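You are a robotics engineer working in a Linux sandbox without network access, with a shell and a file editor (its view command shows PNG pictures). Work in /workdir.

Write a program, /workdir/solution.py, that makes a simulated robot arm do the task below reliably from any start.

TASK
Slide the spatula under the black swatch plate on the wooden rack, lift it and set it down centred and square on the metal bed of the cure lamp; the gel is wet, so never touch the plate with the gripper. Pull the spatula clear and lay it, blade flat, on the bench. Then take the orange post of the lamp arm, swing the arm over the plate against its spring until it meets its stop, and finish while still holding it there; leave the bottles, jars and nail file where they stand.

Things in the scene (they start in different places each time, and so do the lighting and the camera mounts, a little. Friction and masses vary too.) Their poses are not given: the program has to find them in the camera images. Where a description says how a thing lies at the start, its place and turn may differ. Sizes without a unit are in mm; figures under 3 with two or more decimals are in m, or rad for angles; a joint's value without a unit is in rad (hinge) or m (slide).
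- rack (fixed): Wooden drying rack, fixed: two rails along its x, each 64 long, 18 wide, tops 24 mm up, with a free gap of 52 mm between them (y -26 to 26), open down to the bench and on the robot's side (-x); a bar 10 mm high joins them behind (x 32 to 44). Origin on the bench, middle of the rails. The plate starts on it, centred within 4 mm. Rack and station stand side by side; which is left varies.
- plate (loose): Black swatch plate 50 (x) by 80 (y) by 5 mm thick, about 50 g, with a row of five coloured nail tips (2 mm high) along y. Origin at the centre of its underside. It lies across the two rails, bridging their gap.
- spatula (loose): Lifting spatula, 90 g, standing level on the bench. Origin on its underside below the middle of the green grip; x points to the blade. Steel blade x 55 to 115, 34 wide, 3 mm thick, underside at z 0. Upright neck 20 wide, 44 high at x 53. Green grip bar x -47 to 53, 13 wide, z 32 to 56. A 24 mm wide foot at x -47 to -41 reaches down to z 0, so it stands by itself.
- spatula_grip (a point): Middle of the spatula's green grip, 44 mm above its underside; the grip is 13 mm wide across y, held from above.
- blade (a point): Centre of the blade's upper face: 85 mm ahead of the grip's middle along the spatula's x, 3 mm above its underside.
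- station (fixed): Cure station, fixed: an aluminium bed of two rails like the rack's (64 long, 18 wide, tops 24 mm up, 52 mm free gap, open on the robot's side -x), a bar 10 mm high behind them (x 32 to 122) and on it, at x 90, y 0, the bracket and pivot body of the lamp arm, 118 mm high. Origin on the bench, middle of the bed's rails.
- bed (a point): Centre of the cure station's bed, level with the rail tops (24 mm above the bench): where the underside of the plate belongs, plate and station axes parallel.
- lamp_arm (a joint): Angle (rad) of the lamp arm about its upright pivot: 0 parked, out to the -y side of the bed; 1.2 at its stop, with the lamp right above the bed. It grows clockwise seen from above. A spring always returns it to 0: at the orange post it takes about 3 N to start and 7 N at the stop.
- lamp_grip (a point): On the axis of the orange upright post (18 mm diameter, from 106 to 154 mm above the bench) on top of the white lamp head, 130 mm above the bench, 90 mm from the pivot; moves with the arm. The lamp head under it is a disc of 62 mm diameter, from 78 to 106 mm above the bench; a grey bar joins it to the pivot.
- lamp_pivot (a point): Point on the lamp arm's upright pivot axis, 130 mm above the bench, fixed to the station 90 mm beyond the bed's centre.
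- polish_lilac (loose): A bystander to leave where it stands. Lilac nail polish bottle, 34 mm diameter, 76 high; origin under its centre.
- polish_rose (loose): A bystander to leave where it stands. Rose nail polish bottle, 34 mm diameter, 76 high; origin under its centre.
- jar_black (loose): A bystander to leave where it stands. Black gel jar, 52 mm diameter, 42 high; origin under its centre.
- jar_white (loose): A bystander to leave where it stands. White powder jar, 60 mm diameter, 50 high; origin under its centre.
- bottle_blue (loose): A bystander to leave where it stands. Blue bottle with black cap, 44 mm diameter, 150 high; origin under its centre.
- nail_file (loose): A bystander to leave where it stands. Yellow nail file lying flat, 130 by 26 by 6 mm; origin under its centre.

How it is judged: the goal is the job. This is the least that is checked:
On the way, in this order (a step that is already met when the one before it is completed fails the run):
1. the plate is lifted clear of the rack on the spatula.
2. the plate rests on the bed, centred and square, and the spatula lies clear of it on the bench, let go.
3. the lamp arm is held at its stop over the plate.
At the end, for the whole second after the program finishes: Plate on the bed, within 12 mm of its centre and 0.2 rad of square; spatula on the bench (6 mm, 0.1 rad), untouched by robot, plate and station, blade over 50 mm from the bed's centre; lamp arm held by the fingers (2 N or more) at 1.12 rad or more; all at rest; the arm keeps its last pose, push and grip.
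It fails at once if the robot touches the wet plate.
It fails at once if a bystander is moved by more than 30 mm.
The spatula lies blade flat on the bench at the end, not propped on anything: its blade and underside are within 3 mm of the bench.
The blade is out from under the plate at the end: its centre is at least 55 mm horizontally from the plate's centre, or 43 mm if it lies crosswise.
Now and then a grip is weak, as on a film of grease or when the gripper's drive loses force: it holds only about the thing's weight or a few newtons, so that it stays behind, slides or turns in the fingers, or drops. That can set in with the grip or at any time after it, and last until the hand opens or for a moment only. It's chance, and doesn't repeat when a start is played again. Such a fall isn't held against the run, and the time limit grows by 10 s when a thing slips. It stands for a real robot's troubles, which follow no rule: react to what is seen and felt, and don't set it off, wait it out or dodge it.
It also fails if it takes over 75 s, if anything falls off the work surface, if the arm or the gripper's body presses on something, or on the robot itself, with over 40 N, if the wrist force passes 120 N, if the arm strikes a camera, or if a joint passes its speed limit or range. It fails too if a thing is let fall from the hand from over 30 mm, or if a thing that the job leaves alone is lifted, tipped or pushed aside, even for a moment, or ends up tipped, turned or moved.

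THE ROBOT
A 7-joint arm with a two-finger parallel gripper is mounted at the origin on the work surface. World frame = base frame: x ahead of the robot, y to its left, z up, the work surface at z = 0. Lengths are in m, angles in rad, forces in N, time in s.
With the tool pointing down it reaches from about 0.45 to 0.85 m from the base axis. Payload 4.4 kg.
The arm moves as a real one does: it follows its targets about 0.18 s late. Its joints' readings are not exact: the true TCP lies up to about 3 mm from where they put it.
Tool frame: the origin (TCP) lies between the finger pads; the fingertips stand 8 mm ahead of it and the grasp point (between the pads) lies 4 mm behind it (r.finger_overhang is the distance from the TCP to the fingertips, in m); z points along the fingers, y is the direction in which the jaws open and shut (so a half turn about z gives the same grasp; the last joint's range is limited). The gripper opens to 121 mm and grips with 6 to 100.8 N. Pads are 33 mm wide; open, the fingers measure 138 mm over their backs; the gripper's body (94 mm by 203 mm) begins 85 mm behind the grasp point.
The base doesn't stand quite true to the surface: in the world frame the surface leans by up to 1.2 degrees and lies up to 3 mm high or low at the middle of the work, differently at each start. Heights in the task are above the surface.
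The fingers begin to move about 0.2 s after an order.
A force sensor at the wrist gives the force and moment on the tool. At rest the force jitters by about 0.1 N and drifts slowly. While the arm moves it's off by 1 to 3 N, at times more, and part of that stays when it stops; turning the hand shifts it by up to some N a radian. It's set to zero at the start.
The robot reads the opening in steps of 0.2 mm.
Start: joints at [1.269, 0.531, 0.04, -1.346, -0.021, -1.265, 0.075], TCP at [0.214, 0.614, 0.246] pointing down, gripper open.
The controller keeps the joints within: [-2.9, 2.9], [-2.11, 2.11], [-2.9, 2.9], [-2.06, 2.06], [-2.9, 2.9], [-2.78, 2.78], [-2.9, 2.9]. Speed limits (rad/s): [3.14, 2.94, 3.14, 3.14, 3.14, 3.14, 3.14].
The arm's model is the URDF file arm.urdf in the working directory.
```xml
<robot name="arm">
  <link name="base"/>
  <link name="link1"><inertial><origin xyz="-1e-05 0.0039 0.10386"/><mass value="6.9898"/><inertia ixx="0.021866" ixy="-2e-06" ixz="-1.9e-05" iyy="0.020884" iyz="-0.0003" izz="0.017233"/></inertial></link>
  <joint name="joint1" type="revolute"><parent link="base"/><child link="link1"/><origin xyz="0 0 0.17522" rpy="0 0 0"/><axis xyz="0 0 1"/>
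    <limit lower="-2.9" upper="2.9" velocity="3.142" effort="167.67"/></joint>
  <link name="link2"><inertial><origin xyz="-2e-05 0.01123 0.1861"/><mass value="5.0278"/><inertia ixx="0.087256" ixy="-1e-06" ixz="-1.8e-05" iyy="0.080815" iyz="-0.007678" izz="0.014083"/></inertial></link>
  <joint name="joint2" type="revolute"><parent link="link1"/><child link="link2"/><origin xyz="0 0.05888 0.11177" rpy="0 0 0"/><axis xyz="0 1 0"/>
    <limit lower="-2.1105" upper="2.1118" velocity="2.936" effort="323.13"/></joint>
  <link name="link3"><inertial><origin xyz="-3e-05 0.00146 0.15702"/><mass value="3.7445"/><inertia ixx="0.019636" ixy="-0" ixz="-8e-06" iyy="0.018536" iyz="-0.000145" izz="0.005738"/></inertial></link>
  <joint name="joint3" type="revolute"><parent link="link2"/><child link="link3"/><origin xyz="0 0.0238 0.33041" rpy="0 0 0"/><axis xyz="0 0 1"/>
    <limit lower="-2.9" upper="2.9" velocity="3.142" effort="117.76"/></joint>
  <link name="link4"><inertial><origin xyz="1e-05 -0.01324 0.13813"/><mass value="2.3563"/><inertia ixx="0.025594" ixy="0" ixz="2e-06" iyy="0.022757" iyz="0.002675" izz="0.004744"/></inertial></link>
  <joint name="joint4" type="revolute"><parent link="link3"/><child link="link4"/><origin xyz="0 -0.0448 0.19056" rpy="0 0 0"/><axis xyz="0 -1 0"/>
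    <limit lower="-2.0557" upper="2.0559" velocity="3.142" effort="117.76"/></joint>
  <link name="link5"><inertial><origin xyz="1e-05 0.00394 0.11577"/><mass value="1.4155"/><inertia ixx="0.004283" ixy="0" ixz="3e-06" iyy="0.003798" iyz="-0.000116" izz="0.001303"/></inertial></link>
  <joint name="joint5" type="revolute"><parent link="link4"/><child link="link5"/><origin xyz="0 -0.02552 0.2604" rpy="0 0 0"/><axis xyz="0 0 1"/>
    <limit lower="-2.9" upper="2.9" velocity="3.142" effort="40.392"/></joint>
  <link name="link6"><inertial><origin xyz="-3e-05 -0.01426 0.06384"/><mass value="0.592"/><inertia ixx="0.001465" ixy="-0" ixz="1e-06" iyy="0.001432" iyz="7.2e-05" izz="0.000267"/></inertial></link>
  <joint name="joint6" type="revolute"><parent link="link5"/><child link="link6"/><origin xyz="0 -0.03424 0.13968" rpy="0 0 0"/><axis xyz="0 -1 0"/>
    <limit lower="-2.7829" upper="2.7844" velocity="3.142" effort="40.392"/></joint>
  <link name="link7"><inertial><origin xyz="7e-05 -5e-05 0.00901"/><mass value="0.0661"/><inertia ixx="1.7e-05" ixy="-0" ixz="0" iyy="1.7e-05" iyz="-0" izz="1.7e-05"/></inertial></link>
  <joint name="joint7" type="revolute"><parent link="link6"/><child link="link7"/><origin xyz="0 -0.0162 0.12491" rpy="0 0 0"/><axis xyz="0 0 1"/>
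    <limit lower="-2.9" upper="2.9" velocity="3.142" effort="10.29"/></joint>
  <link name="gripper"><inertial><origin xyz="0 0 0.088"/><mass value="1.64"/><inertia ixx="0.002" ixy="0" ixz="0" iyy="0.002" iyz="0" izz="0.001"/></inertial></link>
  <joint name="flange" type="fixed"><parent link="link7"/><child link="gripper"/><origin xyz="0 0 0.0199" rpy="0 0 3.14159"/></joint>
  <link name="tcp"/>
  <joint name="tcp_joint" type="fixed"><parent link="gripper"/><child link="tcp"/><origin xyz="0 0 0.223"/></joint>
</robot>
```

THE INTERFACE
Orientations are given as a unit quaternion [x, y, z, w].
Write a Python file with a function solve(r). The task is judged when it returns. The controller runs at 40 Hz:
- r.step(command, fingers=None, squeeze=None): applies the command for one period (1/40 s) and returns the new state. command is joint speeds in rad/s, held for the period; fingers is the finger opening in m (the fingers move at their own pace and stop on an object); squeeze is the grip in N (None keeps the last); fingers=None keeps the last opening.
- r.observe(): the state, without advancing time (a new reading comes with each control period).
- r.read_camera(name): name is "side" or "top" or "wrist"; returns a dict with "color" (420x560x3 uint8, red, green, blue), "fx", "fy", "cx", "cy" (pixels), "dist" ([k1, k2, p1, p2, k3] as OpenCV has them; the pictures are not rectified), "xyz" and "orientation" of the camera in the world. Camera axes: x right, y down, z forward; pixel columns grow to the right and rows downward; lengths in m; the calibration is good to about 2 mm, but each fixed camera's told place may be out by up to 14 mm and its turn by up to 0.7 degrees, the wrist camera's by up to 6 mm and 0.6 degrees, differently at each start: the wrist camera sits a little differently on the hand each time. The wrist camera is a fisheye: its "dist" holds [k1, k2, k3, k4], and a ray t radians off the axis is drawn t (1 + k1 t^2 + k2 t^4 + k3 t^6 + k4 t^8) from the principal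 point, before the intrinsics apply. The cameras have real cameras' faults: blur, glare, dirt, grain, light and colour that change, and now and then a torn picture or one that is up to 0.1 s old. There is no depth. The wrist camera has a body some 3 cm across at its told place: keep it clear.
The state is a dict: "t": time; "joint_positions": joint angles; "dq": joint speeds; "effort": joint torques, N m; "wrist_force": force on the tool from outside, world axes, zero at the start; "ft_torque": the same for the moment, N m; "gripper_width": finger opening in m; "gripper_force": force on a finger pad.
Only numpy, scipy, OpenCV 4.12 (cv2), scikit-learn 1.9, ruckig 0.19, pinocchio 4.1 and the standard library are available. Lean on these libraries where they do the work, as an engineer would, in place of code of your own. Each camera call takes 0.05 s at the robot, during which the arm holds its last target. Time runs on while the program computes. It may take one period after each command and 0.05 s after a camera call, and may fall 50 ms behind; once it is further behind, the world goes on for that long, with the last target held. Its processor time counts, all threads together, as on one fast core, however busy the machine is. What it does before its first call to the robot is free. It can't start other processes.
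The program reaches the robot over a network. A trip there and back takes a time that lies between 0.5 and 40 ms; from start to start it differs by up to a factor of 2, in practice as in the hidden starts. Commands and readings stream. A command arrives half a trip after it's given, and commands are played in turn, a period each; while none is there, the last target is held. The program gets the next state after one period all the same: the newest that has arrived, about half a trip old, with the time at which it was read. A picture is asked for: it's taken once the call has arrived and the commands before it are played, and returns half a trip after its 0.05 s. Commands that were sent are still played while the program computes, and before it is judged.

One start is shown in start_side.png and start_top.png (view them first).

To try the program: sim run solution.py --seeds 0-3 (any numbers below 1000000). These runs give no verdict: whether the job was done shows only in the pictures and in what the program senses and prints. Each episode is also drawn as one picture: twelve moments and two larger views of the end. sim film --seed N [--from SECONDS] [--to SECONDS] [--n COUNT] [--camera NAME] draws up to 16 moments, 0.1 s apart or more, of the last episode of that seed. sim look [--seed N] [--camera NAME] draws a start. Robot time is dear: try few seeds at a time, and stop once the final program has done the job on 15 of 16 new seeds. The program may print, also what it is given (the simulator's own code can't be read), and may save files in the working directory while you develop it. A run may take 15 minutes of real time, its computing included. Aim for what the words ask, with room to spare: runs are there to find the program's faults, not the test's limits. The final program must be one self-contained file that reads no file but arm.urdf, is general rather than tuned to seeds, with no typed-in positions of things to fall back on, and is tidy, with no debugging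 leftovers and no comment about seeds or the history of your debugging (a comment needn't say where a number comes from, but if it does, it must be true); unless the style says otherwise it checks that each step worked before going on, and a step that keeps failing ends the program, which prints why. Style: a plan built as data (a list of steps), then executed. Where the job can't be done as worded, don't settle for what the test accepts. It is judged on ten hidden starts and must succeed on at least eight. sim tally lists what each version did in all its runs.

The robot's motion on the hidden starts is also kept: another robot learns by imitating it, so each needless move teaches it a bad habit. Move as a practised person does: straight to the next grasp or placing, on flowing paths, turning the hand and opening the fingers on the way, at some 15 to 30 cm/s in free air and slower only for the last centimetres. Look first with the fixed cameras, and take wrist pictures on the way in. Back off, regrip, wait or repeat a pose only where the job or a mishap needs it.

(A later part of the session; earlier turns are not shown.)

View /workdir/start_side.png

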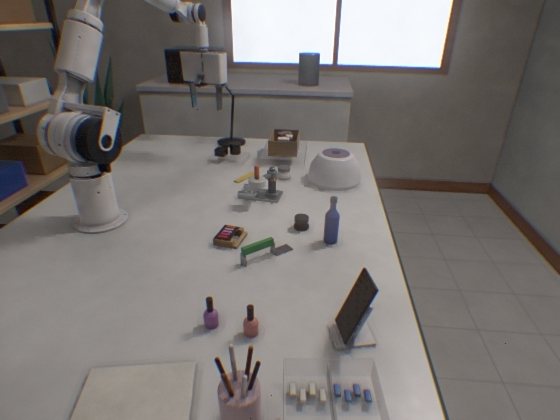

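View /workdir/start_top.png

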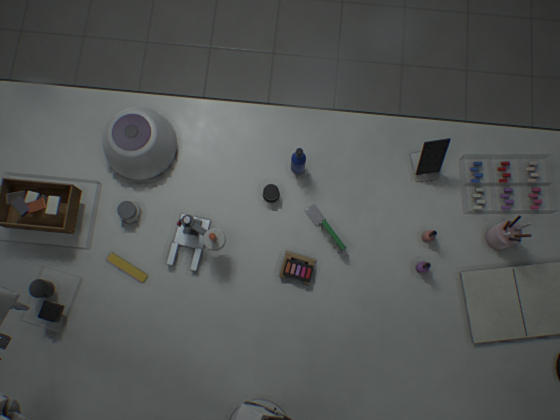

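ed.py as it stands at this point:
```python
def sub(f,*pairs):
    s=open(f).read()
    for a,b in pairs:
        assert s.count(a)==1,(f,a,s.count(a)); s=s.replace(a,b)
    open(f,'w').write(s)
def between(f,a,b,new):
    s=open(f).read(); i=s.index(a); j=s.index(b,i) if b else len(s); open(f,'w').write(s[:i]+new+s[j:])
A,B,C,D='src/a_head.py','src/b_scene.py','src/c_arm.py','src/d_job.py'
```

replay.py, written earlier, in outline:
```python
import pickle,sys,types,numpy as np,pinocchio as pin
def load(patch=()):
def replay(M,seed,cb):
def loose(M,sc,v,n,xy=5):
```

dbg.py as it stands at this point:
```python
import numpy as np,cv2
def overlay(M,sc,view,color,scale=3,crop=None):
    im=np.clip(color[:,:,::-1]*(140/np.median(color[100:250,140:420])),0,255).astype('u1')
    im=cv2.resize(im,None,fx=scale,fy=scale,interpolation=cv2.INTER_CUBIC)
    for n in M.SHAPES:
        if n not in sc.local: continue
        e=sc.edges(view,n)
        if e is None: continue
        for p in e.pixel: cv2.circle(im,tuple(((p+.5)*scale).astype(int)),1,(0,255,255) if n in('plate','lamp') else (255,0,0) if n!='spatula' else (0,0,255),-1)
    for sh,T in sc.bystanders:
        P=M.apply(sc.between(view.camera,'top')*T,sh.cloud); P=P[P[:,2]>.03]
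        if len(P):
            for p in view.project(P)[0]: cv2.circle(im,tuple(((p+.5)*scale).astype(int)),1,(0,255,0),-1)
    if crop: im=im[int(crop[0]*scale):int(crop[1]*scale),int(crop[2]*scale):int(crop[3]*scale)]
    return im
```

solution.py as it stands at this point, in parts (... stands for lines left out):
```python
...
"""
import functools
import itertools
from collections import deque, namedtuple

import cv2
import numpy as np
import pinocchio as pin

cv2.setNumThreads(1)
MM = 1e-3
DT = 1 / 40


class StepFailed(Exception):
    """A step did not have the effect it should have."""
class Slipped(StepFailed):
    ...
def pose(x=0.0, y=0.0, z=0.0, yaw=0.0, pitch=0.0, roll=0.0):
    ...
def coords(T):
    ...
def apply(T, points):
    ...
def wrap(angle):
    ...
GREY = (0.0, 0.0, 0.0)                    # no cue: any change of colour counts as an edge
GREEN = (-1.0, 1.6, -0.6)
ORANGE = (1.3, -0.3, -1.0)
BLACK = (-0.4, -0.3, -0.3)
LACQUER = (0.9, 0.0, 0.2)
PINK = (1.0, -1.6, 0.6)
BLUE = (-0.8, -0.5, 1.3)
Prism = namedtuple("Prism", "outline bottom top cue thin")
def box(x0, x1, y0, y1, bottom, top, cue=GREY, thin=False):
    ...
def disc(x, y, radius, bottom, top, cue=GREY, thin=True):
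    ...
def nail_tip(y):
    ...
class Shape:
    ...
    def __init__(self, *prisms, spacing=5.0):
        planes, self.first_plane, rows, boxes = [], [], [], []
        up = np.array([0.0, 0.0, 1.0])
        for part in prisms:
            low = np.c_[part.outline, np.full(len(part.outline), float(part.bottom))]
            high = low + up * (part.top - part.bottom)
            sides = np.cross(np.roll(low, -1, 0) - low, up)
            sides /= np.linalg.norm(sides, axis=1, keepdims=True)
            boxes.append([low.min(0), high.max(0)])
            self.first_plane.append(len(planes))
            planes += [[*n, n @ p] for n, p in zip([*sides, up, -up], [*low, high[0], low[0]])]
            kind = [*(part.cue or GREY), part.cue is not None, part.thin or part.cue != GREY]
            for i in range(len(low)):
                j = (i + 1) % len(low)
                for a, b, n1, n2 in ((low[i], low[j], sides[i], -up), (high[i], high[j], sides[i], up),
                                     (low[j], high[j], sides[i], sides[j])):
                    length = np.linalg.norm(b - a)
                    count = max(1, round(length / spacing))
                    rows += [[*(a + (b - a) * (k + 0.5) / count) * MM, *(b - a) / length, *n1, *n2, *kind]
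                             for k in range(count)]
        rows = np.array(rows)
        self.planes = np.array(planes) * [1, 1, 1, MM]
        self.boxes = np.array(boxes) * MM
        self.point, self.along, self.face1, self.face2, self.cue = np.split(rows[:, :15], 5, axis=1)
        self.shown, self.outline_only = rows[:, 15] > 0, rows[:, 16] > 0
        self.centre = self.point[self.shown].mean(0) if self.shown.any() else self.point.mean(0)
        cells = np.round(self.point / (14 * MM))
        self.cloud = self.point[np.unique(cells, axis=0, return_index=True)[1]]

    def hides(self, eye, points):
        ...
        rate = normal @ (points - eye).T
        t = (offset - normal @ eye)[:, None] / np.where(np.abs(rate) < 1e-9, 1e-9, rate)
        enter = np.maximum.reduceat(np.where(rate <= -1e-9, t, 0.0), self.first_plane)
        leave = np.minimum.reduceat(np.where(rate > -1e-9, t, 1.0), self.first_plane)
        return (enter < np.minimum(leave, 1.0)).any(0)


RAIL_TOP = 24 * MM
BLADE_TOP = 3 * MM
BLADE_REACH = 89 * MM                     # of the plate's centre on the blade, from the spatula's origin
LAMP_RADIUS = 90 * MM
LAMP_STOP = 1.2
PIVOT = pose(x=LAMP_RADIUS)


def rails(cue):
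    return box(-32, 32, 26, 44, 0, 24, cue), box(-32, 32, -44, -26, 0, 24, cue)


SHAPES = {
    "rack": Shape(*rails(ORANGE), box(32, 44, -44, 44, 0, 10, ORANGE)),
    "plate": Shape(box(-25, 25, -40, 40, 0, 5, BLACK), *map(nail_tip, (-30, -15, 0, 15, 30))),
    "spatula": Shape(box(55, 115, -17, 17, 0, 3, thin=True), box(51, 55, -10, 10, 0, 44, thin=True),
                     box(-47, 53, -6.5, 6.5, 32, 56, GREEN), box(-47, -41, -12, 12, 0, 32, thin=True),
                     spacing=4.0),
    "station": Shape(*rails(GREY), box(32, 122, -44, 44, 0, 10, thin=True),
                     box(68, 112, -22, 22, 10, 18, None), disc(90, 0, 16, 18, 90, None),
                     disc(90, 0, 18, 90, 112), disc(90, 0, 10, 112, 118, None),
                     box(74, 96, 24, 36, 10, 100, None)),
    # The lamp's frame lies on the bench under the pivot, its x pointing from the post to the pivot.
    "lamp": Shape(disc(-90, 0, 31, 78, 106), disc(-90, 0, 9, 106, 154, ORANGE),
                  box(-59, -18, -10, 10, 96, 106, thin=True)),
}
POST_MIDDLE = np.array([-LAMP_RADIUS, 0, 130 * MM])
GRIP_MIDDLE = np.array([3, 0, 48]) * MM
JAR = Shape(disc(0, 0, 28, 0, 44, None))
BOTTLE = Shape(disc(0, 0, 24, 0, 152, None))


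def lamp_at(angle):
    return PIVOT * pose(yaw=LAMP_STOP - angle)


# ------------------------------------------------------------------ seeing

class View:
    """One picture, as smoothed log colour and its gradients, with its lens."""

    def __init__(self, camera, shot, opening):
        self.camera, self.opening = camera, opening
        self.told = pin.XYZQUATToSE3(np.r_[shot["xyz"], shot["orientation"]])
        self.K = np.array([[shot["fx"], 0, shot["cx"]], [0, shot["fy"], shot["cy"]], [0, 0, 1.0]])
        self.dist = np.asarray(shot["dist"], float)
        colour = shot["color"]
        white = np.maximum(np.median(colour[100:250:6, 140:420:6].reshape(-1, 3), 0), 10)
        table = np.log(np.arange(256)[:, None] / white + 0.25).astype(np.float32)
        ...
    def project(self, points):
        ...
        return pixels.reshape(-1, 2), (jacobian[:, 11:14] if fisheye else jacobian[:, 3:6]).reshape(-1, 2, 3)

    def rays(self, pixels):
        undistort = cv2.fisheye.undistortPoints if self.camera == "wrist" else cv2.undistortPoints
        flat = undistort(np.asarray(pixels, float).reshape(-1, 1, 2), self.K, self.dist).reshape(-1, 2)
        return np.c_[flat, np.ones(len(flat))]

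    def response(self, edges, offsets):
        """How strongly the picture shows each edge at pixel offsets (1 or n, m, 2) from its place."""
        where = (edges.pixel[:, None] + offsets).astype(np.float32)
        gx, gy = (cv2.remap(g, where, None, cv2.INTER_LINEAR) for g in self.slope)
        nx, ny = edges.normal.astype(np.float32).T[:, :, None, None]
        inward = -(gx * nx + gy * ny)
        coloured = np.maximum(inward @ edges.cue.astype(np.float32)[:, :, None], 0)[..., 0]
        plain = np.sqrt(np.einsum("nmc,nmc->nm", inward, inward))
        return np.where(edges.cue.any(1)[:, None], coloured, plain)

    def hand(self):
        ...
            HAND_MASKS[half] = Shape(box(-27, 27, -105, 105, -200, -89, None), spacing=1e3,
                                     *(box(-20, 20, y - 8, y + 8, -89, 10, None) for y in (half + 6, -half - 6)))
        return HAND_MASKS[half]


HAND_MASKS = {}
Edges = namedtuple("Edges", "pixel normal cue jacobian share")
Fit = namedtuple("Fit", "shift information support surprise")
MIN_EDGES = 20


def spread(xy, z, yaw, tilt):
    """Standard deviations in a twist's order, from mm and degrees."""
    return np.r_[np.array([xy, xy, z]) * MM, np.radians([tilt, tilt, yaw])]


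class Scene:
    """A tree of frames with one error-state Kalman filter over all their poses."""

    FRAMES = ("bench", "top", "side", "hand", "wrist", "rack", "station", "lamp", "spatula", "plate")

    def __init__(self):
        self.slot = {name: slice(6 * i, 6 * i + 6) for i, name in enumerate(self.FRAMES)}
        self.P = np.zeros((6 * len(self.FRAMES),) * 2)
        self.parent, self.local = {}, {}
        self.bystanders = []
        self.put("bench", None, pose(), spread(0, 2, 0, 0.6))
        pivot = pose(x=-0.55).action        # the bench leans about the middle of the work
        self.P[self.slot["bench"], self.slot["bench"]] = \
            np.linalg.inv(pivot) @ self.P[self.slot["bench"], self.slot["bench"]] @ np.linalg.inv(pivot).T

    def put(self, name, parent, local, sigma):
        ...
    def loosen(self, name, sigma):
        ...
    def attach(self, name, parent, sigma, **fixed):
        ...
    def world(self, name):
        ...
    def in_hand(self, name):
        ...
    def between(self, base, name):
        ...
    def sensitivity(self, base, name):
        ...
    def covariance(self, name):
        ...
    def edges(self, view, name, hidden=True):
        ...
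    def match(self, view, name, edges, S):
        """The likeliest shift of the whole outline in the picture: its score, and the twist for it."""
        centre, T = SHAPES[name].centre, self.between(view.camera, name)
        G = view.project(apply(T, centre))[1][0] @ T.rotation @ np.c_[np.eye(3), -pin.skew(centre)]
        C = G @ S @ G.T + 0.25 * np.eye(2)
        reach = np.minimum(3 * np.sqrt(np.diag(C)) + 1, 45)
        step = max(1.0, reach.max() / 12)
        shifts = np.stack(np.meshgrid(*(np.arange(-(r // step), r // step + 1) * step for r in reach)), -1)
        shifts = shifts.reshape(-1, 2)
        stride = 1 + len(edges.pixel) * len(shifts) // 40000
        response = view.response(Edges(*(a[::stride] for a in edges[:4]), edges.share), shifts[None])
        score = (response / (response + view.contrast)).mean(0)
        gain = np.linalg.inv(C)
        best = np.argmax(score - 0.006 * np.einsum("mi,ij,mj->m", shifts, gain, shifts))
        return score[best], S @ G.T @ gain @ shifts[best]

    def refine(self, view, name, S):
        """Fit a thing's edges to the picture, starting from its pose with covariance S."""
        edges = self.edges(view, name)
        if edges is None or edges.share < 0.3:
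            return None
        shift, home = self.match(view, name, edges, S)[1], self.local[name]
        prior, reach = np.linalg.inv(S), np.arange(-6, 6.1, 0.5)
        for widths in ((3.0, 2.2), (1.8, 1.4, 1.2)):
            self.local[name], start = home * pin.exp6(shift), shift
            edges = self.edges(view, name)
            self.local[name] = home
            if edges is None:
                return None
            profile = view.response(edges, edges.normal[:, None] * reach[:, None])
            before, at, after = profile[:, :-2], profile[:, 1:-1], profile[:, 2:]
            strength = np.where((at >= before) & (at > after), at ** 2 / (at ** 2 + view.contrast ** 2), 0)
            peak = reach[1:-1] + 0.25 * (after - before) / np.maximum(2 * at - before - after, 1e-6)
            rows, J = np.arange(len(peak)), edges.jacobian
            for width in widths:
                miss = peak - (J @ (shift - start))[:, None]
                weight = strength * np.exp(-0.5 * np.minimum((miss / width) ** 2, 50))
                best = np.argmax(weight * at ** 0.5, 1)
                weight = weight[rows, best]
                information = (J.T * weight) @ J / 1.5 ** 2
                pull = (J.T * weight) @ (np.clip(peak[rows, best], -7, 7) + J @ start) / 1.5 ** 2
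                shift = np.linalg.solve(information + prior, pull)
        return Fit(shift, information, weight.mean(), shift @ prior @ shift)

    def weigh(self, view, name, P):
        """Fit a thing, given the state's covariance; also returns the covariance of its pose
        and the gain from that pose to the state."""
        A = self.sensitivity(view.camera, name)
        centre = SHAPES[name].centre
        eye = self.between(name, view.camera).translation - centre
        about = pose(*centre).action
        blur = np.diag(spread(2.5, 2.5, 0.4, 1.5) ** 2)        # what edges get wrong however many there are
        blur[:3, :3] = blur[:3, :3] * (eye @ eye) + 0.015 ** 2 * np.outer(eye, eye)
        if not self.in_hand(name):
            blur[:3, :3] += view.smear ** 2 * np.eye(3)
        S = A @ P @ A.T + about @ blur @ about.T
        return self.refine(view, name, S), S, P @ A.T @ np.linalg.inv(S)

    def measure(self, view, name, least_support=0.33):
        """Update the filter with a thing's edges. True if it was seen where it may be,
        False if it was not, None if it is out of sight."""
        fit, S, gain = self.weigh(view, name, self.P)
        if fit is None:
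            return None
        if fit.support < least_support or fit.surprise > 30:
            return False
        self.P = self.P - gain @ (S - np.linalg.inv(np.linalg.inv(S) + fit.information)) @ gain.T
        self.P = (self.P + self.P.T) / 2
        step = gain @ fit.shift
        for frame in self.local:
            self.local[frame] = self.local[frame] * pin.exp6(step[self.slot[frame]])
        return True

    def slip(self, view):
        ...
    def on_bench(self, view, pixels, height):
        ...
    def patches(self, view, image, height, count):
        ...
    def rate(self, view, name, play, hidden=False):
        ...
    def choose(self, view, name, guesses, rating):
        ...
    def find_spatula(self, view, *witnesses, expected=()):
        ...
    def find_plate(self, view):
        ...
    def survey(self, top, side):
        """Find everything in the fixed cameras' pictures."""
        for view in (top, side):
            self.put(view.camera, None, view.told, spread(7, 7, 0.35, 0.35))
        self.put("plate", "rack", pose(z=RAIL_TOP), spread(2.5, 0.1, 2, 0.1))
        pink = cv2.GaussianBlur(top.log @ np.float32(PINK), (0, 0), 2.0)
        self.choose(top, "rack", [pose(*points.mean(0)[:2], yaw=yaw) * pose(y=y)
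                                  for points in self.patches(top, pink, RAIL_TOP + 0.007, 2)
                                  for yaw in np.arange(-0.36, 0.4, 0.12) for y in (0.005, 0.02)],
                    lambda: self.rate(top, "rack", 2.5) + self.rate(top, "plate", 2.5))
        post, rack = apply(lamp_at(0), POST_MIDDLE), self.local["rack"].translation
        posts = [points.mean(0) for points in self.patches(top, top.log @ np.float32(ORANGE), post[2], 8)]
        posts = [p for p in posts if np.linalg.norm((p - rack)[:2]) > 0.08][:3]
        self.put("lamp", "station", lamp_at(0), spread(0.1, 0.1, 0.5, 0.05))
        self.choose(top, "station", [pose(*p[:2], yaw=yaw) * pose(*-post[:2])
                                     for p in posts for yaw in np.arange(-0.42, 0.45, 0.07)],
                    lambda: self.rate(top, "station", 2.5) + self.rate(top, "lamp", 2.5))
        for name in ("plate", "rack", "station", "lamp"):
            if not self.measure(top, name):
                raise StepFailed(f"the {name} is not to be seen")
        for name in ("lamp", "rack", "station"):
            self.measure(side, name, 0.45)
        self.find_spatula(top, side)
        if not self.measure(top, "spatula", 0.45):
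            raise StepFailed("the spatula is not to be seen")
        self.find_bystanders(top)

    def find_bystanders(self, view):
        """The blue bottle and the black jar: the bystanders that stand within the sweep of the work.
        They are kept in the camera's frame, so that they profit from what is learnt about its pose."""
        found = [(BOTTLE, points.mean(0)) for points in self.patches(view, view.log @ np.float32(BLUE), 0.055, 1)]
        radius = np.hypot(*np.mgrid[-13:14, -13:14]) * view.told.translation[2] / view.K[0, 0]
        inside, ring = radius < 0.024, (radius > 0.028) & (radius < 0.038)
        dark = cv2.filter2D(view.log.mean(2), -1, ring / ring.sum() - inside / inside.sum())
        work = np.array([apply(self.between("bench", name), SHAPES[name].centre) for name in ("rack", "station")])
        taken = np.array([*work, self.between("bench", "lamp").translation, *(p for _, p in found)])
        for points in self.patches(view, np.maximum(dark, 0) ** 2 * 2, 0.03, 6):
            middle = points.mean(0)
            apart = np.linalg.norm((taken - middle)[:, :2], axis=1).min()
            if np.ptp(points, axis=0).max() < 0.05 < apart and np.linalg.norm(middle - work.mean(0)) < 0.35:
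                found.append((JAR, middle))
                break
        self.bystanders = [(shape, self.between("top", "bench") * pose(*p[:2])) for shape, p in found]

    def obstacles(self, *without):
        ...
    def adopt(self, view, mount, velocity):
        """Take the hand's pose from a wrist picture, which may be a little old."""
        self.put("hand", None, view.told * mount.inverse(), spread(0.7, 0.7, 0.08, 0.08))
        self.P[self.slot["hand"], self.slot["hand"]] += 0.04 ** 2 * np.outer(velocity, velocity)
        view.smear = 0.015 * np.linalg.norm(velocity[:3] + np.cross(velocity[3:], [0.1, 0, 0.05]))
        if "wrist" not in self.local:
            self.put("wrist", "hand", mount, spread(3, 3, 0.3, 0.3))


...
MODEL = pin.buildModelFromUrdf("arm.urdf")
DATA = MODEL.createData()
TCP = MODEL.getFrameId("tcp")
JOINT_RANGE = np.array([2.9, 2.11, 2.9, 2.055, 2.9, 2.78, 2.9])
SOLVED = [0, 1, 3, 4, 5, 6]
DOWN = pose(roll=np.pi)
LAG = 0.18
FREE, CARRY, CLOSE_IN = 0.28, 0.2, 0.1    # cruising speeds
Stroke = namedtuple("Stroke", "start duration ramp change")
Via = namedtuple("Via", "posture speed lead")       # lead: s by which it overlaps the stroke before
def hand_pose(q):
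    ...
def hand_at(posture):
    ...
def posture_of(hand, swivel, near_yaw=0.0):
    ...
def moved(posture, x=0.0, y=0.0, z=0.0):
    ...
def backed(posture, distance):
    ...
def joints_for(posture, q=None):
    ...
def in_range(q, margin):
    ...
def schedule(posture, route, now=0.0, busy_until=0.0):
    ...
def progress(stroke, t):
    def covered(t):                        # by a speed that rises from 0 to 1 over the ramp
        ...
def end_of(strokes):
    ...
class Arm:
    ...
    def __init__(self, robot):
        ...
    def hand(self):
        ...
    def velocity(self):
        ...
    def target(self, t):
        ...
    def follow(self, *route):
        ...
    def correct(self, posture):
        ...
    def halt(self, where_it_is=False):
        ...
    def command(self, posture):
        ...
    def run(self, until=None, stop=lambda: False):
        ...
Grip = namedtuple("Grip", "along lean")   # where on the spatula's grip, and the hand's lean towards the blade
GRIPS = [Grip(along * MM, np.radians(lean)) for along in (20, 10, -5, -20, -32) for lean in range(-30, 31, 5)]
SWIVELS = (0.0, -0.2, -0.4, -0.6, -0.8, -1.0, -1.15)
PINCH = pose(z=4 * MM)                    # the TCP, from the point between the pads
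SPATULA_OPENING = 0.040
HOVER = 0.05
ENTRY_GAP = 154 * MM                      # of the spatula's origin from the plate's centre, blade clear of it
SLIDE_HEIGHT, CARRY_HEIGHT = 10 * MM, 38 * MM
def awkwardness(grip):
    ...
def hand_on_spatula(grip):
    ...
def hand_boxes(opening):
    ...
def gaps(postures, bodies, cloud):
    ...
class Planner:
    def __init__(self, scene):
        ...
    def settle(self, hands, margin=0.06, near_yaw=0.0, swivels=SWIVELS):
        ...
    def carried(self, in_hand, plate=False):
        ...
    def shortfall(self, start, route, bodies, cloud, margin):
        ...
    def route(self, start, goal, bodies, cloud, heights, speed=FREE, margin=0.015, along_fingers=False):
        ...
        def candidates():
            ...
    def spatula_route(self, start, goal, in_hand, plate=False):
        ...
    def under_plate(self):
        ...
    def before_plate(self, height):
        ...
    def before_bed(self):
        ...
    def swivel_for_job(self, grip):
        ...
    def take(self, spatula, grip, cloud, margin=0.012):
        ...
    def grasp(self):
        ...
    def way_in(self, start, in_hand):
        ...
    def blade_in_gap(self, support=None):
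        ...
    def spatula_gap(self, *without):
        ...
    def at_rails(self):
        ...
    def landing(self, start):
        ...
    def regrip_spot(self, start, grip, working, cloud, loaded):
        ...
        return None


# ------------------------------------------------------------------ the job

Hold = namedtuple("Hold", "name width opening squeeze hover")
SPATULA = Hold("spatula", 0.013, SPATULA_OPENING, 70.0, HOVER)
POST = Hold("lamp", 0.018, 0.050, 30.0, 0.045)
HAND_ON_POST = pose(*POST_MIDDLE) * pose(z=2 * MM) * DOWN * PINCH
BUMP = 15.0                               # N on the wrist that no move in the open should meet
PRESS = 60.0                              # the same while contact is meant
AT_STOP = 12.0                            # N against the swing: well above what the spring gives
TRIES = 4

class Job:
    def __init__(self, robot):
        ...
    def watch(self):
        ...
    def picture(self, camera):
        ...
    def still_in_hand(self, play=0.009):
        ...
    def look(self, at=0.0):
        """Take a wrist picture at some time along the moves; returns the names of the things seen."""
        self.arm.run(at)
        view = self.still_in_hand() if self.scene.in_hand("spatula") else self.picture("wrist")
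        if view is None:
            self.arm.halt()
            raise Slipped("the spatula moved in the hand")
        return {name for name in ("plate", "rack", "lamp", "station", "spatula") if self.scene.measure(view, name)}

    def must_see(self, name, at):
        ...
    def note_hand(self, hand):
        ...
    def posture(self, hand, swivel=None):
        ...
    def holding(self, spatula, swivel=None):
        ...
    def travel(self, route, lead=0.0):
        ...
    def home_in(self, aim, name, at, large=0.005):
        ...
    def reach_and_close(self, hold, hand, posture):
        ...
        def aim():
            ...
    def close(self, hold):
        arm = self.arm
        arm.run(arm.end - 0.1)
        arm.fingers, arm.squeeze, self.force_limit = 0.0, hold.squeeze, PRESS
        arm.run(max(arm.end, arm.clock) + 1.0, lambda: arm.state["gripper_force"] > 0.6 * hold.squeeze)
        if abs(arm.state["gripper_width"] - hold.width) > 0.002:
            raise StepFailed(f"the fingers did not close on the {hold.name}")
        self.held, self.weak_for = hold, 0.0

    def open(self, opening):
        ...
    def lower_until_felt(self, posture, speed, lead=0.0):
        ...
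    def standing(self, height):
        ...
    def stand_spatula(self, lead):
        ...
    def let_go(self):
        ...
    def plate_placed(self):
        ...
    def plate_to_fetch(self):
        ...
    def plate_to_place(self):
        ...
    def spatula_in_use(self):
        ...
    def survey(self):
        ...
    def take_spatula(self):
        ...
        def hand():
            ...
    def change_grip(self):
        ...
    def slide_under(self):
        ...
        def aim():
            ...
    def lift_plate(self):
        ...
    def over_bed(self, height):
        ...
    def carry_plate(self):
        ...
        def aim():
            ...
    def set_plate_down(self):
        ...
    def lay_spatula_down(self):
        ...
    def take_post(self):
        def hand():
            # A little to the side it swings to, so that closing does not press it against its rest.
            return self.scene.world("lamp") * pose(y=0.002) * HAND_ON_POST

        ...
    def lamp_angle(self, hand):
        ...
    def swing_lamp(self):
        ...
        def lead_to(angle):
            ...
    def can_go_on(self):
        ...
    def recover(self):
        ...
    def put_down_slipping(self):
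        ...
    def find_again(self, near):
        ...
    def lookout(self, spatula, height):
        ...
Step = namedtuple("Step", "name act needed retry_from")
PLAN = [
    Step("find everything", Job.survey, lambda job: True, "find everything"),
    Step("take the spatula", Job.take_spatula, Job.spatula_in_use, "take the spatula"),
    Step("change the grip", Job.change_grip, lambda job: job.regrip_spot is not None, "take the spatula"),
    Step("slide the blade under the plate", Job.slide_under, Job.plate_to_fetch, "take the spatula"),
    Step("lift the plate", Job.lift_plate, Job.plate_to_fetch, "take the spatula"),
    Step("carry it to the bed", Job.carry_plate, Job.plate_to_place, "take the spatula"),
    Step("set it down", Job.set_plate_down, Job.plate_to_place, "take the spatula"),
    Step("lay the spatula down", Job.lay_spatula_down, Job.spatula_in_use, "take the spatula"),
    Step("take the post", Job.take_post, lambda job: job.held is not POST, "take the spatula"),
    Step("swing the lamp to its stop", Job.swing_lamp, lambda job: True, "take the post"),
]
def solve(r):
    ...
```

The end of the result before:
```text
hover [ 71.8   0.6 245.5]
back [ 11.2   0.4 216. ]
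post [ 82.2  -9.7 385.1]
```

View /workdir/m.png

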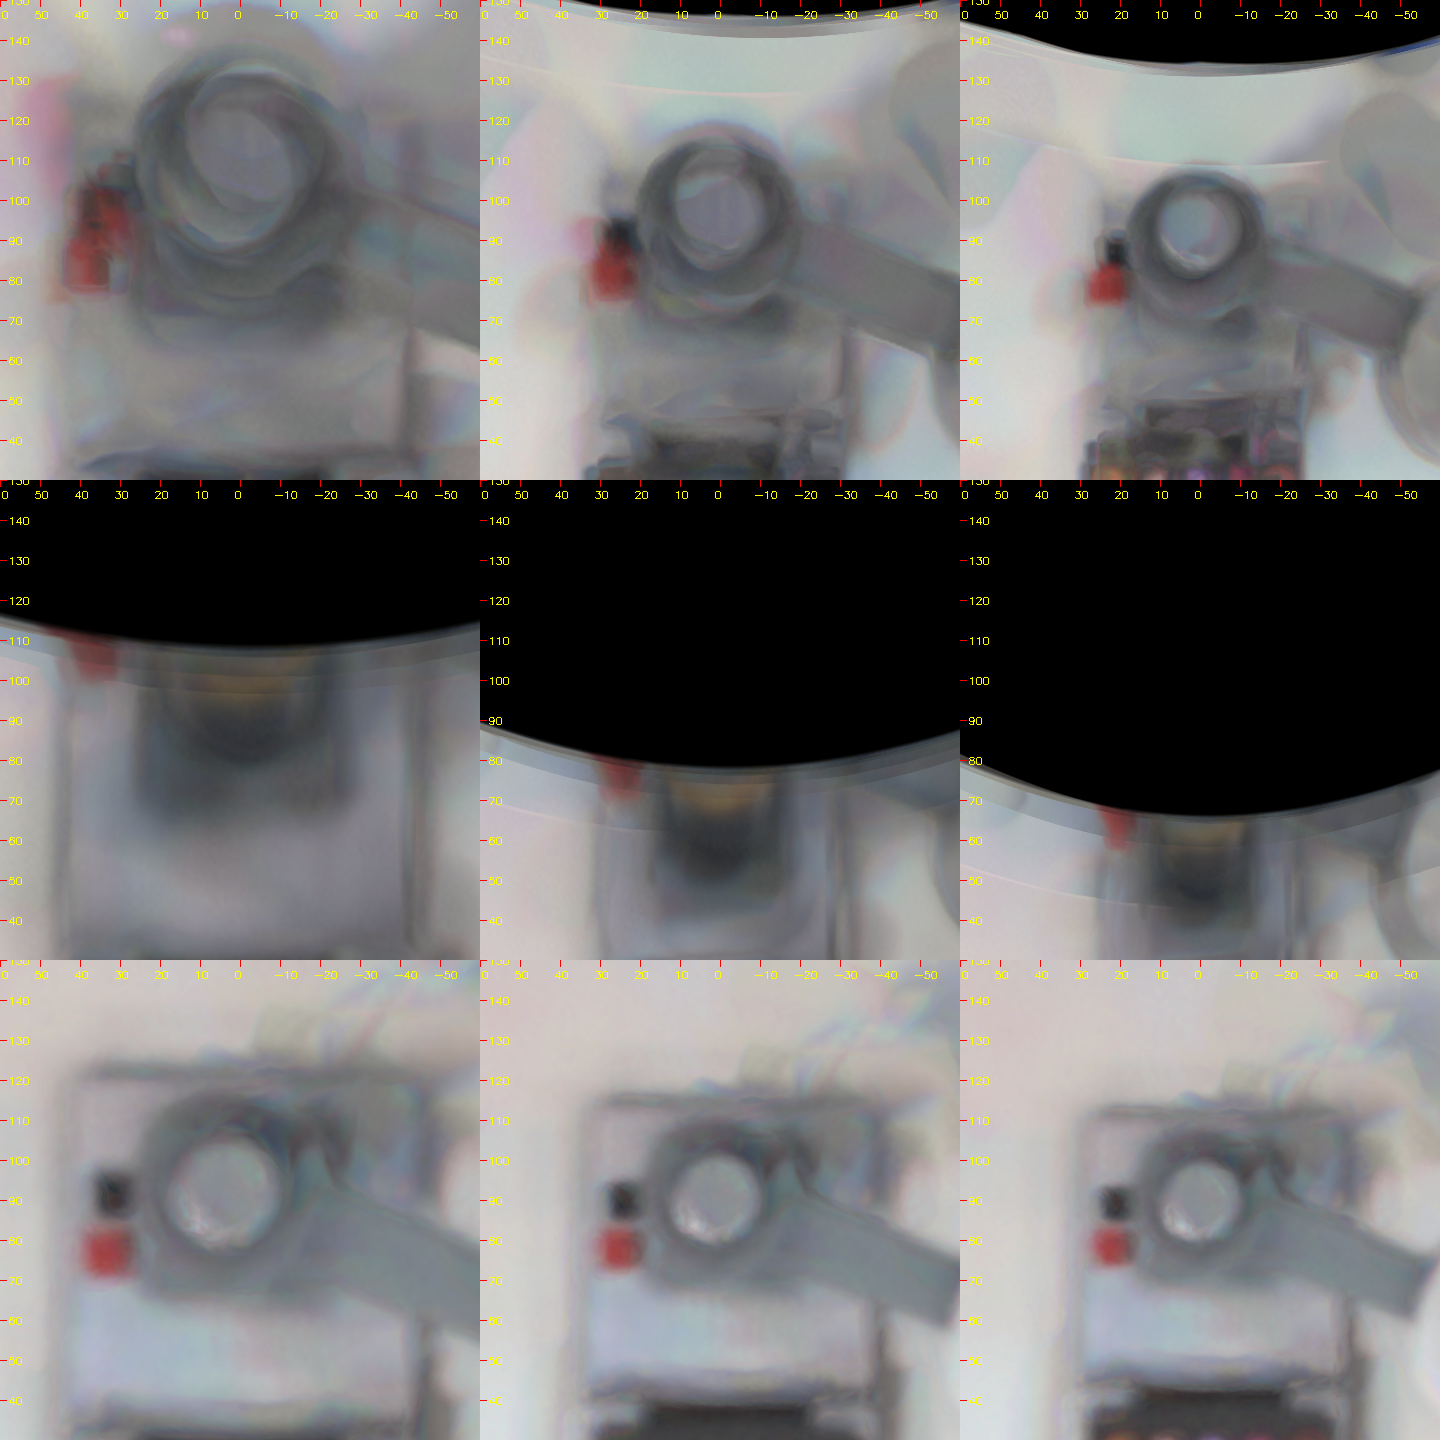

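```bash
cd /workdir; cp -r src src_v1; python - <<'E'
from ed import *
between(A,'RAIL_TOP = 24',None,'''RAIL_TOP = 24 * MM
BLADE_TOP = 3 * MM
BLADE_REACH = 89 * MM                     # of the plate's centre on the blade, from the spatula's origin
GRIP_MIDDLE = np.array([3, 0, 48]) * MM
LAMP_RADIUS = 90 * MM
LAMP_STOP = 1.2
PIVOT = pose(x=LAMP_RADIUS)
POST_MIDDLE = np.array([-LAMP_RADIUS, 0, 130 * MM])


def lamp_at(angle):
    """The lamp arm's frame in the station's: under the pivot, x pointing from the post to the pivot."""
    return PIVOT * pose(yaw=LAMP_STOP - angle)


def parked(part):
    """A part of the lamp arm, placed as it lies in the station's frame at the start."""
    outline = apply(lamp_at(0), np.c_[part.outline, np.zeros(len(part.outline))] * MM)
    return part._replace(outline=outline[:, :2] / MM)


def rails(cue):
    return box(-32, 32, 26, 44, 0, 24, cue), box(-32, 32, -44, -26, 0, 24, cue)


SHAPES = {
    "rack": Shape(*rails(ORANGE), box(32, 44, -44, 44, 0, 10, ORANGE)),
    "plate": Shape(box(-25, 25, -40, 40, 0, 5, BLACK), *map(nail_tip, (-30, -15, 0, 15, 30))),
    "spatula": Shape(box(55, 115, -17, 17, 0, 3, thin=True), box(51, 55, -10, 10, 0, 44, thin=True),
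                     box(-47, 53, -6.5, 6.5, 32, 56, GREEN), box(-47, -41, -12, 12, 0, 32, thin=True),
                     spacing=4.0),
    "station": Shape(*rails(GREY), box(32, 122, -44, 44, 0, 10, thin=True),
                     box(67, 113, -23, 23, 10, 16, None), disc(90, 0, 14, 16, 92, None),
                     disc(90, 0, 16.5, 92, 110), disc(90, 0, 10, 114, 118),
                     box(73.5, 83.5, 19, 29, 90, 102, RED), box(85, 93, 19.5, 28.5, 90, 100, BLACK),
                     parked(disc(-90, 0, 31, 78, 106)), parked(disc(-90, 0, 9, 106, 154, ORANGE)),
                     parked(box(-59, -17, -9.5, 9.5, 96, 106, thin=True))),
}
JAR = Shape(disc(0, 0, 28, 0, 44, None))
BOTTLE = Shape(disc(0, 0, 24, 0, 152, None))


''')
sub(A,('BLACK = ','RED = (1.3, -0.7, -0.6)\nBLACK = '),('count = max(1, round(length / spacing))','count = max(1, round(length / spacing * (2 if part.cue == RED else 1)))'))
sub(B,('"station", "lamp", "spatula"','"station", "spatula"'),
('''        self.put("lamp", "station", lamp_at(0), spread(0.1, 0.1, 0.5, 0.05))
''',''),('self.rate(top, "station", 2.5) + self.rate(top, "lamp", 2.5)','self.rate(top, "station", 2.5)'),
('("plate", "rack", "station", "lamp")','("plate", "rack", "station")'),('("lamp", "rack", "station")','("station", "rack")'),
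('self.between("bench", "lamp").translation','(self.local["station"] * PIVOT).translation'),
('''    def response(self, edges, offsets):
        """How strongly the picture shows each edge at pixel offsets (1 or n, m, 2) from its place."""
''','''    def response(self, edges, offsets):
        """How strongly the picture shows each edge at pixel offsets (1 or n, m, 2) from its place,
        and by how much it gets lighter inwards there."""
'''),
('coloured, plain)\n','coloured, plain), inward[..., 1]\n'),
('edges.share), shifts[None])','edges.share), shifts[None])[0]'))
between(B,'        prior, reach = np.linalg.inv(S)','    def weigh','''        reach = np.arange(-6, 6.1, 0.5)
        # Blur moves every edge a little towards its dark side, and shadows and dim side faces
        # make outlines grow or shrink. Both are fitted along with the pose.
        prior = block_diag(np.linalg.inv(S), np.eye(2) / 0.7 ** 2)
        bias = np.zeros(2)
        for widths in ((3.0, 2.2), (1.8, 1.4, 1.2)):
            self.local[name], start = home * pin.exp6(shift), shift
            edges = self.edges(view, name)
            self.local[name] = home
            if edges is None:
                return None
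            profile, lighter = view.response(edges, edges.normal[:, None] * reach[:, None])
            before, at, after = profile[:, :-2], profile[:, 1:-1], profile[:, 2:]
            strength = np.where((at >= before) & (at > after), at ** 2 / (at ** 2 + view.contrast ** 2), 0)
            peak = reach[1:-1] + 0.25 * (after - before) / np.maximum(2 * at - before - after, 1e-6)
            peak = np.clip(peak, -7, 7) + (edges.jacobian @ start)[:, None]
            darkwards = np.tanh(lighter[:, 1:-1] / 0.08)
            rows = np.arange(len(peak))
            for width in widths:
                miss = peak - (edges.jacobian @ shift)[:, None] - bias[0] * darkwards - bias[1]
                weight = strength * np.exp(-0.5 * np.minimum((miss / width) ** 2, 50))
                best = np.argmax(weight * at ** 0.5, 1)
                weight = weight[rows, best]
                J = np.c_[edges.jacobian, darkwards[rows, best], np.ones(len(rows))]
                weighted = J.T * weight / EDGE_NOISE ** 2
                information = weighted @ J + prior
                shift, bias = np.split(np.linalg.solve(information, weighted @ peak[rows, best]), [6])
        return Fit(shift, np.linalg.inv(information)[:6, :6], weight.mean(), shift @ prior[:6, :6] @ shift)

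''')
sub(B,('"shift information support','"shift covariance support'),('(S - np.linalg.inv(np.linalg.inv(S) + fit.information))','(S - fit.covariance)'),
('MIN_EDGES = 20\n','MIN_EDGES = 20\nEDGE_NOISE = 1.5                          # pixels\n'),
('0.015 ** 2 * np.outer(eye, eye)','DEPTH_ERROR[name] ** 2 * np.outer(eye, eye)'),
('MIN_EDGES = 20\n','MIN_EDGES = 20\nDEPTH_ERROR = {"plate": 0.015, "rack": 0.04, "station": 0.03, "spatula": 0.03}     # as a share of the distance\n'),
('''        self.put("hand", None, view.told * mount.inverse(), spread''','''        hand = view.told * mount.inverse()
        if self.last_seen_from is not None:
            # The arm's readings err differently in each posture: what was seen from elsewhere counts less.
            way = pin.log6(self.last_seen_from.actInv(hand))
            change = min(1.0, np.linalg.norm(way.linear) / 0.3 + np.linalg.norm(way.angular) / 2) ** 0.5
            about = self.local["bench"].actInv(pose(*hand.translation)).action
            self.P[self.slot["bench"], self.slot["bench"]] += \\
                about @ np.diag(spread(2, 0.8, 0.25, 0.1) * change) ** 2 @ about.T
            for name in ("rack", "station"):
                self.loosen(name, spread(1.5, 0.2, 0.3, 0.03) * change)
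        self.last_seen_from = hand
        self.put("hand", None, hand, spread'''),
('''        self.bystanders = []
''','''        self.bystanders, self.last_seen_from = [], None
'''),
('''        if edges is None or edges.share < 0.3:
            return None
''','''        if edges is None or edges.share < 0.3 or view.rays([np.median(edges.pixel, 0)])[0, :2].dot([1, 0]) ** 2 > 1.5:
            return None
'''))
sub(B,(''' or view.rays([np.median(edges.pixel, 0)])[0, :2].dot([1, 0]) ** 2 > 1.5:
''',''':
'''),('''        fit, S, gain = self.weigh(view, name, self.P)
''','''        centre = self.between(view.camera, name).act(SHAPES[name].centre)
        if centre[2] < np.cos(0.95) * np.linalg.norm(centre):       # too far out in the picture
            return None
        fit, S, gain = self.weigh(view, name, self.P)
'''))
sub(A,('import pinocchio as pin\n','import pinocchio as pin\nfrom scipy.linalg import block_diag\n'))
sub(D,('Hold("lamp"','Hold("station"'),('("plate", "rack", "lamp", "station", "spatula")','("plate", "rack", "station", "spatula")'),('self.scene.world("lamp") *','self.scene.world("station") * lamp_at(0) *'),
('close on the {hold.name}")','close on it")'))
E
cat > score.py <<'E'
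from replay import *
from multiprocessing import Pool
def one(a):
    seed,patch,old=a
    M=load(patch); o={}; sur=[]
    def cb(sc,v,i,t,vel,col,mount):
        p=sc.parent['plate']
        if p not in o and p!='rack':
            o[p]=M.coords(sc.local['plate'])[[0,1,3]]*[1e3,1e3,57.3]
            sc.loosen('plate',M.spread(3,0,1,0))
        for n in("plate", "rack", "station", "spatula"):
            f=sc.weigh(v,n,sc.P)[0]; r=sc.measure(v,n)
            if r is not None: sur.append((n,f.surprise,f.support))
        if p!='rack': o[p+'_end']=M.coords(sc.local['plate'])[[0,1,3]]*[1e3,1e3,57.3]
        if p=='spatula': o['v']=(v,col,dict(sc.local),dict(sc.parent))
        o['cam']=pin.log6(mount.actInv(sc.local['wrist'])).vector[:3]*1e3; o['z']=(sc.world('bench')*M.pose(.55)).translation[2]*1e3
    replay(M,seed,cb)
    from dbg import overlay
    v,col,l,p=o.pop('v'); sc=M.Scene(); sc.local,sc.parent=l,p
    return o,sur,overlay(M,sc,v,col,1.6,(0,220,190,440))
def run(patch=(),verbose=False):
    res=Pool(4).map(one,[(s,patch,0) for s in SEEDS if s!=3]); E1=[];E2=[]
    for s,(o,_,_) in zip([s for s in SEEDS if s!=3],res):
        e1=o['spatula_end']-o['spatula']; e2=o['station_end']-o['station'] if 'station' in o else None
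        E1.append(e1); E2+= [] if e2 is None else [e2]
        if verbose: print(s,'blade',e1,'bed',e2,'cam',o['cam'],'z %.1f'%o['z'])
    print('rms blade',np.sqrt(np.mean(np.square(E1),0)),'max',np.abs(E1).max(0),'bed',np.sqrt(np.mean(np.square(E2),0)),np.abs(E2).max(0),'mean cam',np.mean([o['cam'] for o,_,_ in res],0),'z %.1f'%np.mean([o['z'] for o,_,_ in res]),
      {n:np.mean([x[1:] for _,s,_ in res for x in s if x[0]==n],0).round(2).tolist() for n in('plate','rack','station','spatula')})
    import cv2; ims=[r[2] for r in res]; cv2.imwrite('m.png',np.vstack([np.hstack(ims[i:i+6]) for i in range(0,18,6)]))
if __name__=='__main__': run(verbose=True)
E
export OMP_NUM_THREADS=1 OPENBLAS_NUM_THREADS=1; python score.py
```

View /workdir/m.png

```text
0 blade [-0.4  0.1 -0.5] bed [-1.   0.6  0.3] cam [-1.7 -3.2  1.5] z 1.5
1 blade [-0.6 -0.3 -0.2] bed [ 1.3  1.  -0.4] cam [ 3.7 -2.  -0.5] z -0.9
4 blade [ 0.6  0.5 -0.2] bed [ 0.9  0.8 -0.5] cam [ 0.5  0.8 -1. ] z -1.3
5 blade [1.  0.4 0. ] bed [-2.1 -1.  -0.3] cam [-0.6  3.4 -1.1] z -1.2
6 blade [ 0.1 -1.   0. ] bed [ 1.1 -0.4 -0.3] cam [-1.8 -1.1  2.2] z 1.9
7 blade [ 2.1 -0.4  0. ] bed [-0.7 -1.3 -0.3] cam [ 1.6 -0.2  0.7] z 0.4
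11 blade [0.6 0.  0.1] bed [ 0.3  0.8 -0.1] cam [-1.  -2.  -4.3] z -1.9
26 blade [ 0.6  0.3 -0.2] bed [-0.4  0.7  0.4] cam [ 0.8 -2.2 -1.4] z -0.8
100 blade [-0.6  1.2 -0.5] bed [-0.8  0.7  0.1] cam [ 0.4 -1.7 -0.7] z -0.8
101 blade [0.7 0.1 0.1] bed [-0.6 -0.2 -0.6] cam [-0.1 -1.7 -1.7] z -1.3
102 blade [ 1.2 -0.9 -0. ] bed [ 1.  -0.   0.3] cam [ 1.1  2.5 -3.8] z -4.2
103 blade [ 0.8 -0.9 -0.6] bed [ 0.1  0.4 -0.3] cam [-2.1 -2.  -3. ] z -1.2
104 blade [ 1.5 -2.1  0.2] bed None cam [ 0.5 -1.8  0.6] z 0.2
105 blade [ 3.7 -0.1  0.1] bed [-0.4  1.2 -0.2] cam [-4.2 -0.3  0.6] z 0.4
106 blade [-1.1  1.1  0. ] bed [-1.1  0.2  0.4] cam [-0.5  0.8  0.6] z -0.2
107 blade [ 1.6 -0.7 -0.3] bed [ 0.2  0.4 -0.5] cam [-1.   1.3 -1.6] z -1.0
108 blade [ 1.7  0.7 -0.3] bed [ 0.2  1.3 -0.1] cam [ 0.3 -2.  -1.9] z 0.1
109 blade [ 0.3  1.  -0.7] bed [-0.7 -0.5 -0.3] cam [-4.7  0.9  0.9] z 0.5
rms blade [1.3 0.8 0.3] max [3.7 2.1 0.7] bed [0.9 0.8 0.3] [2.1 1.3 0.6] mean cam [-0.5 -0.6 -0.8] z -0.5 {'plate': [0.81, 0.72], 'rack': [0.99, 0.51], 'station': [2.04, 0.47], 'spatula': [1.02, 0.64]}
```

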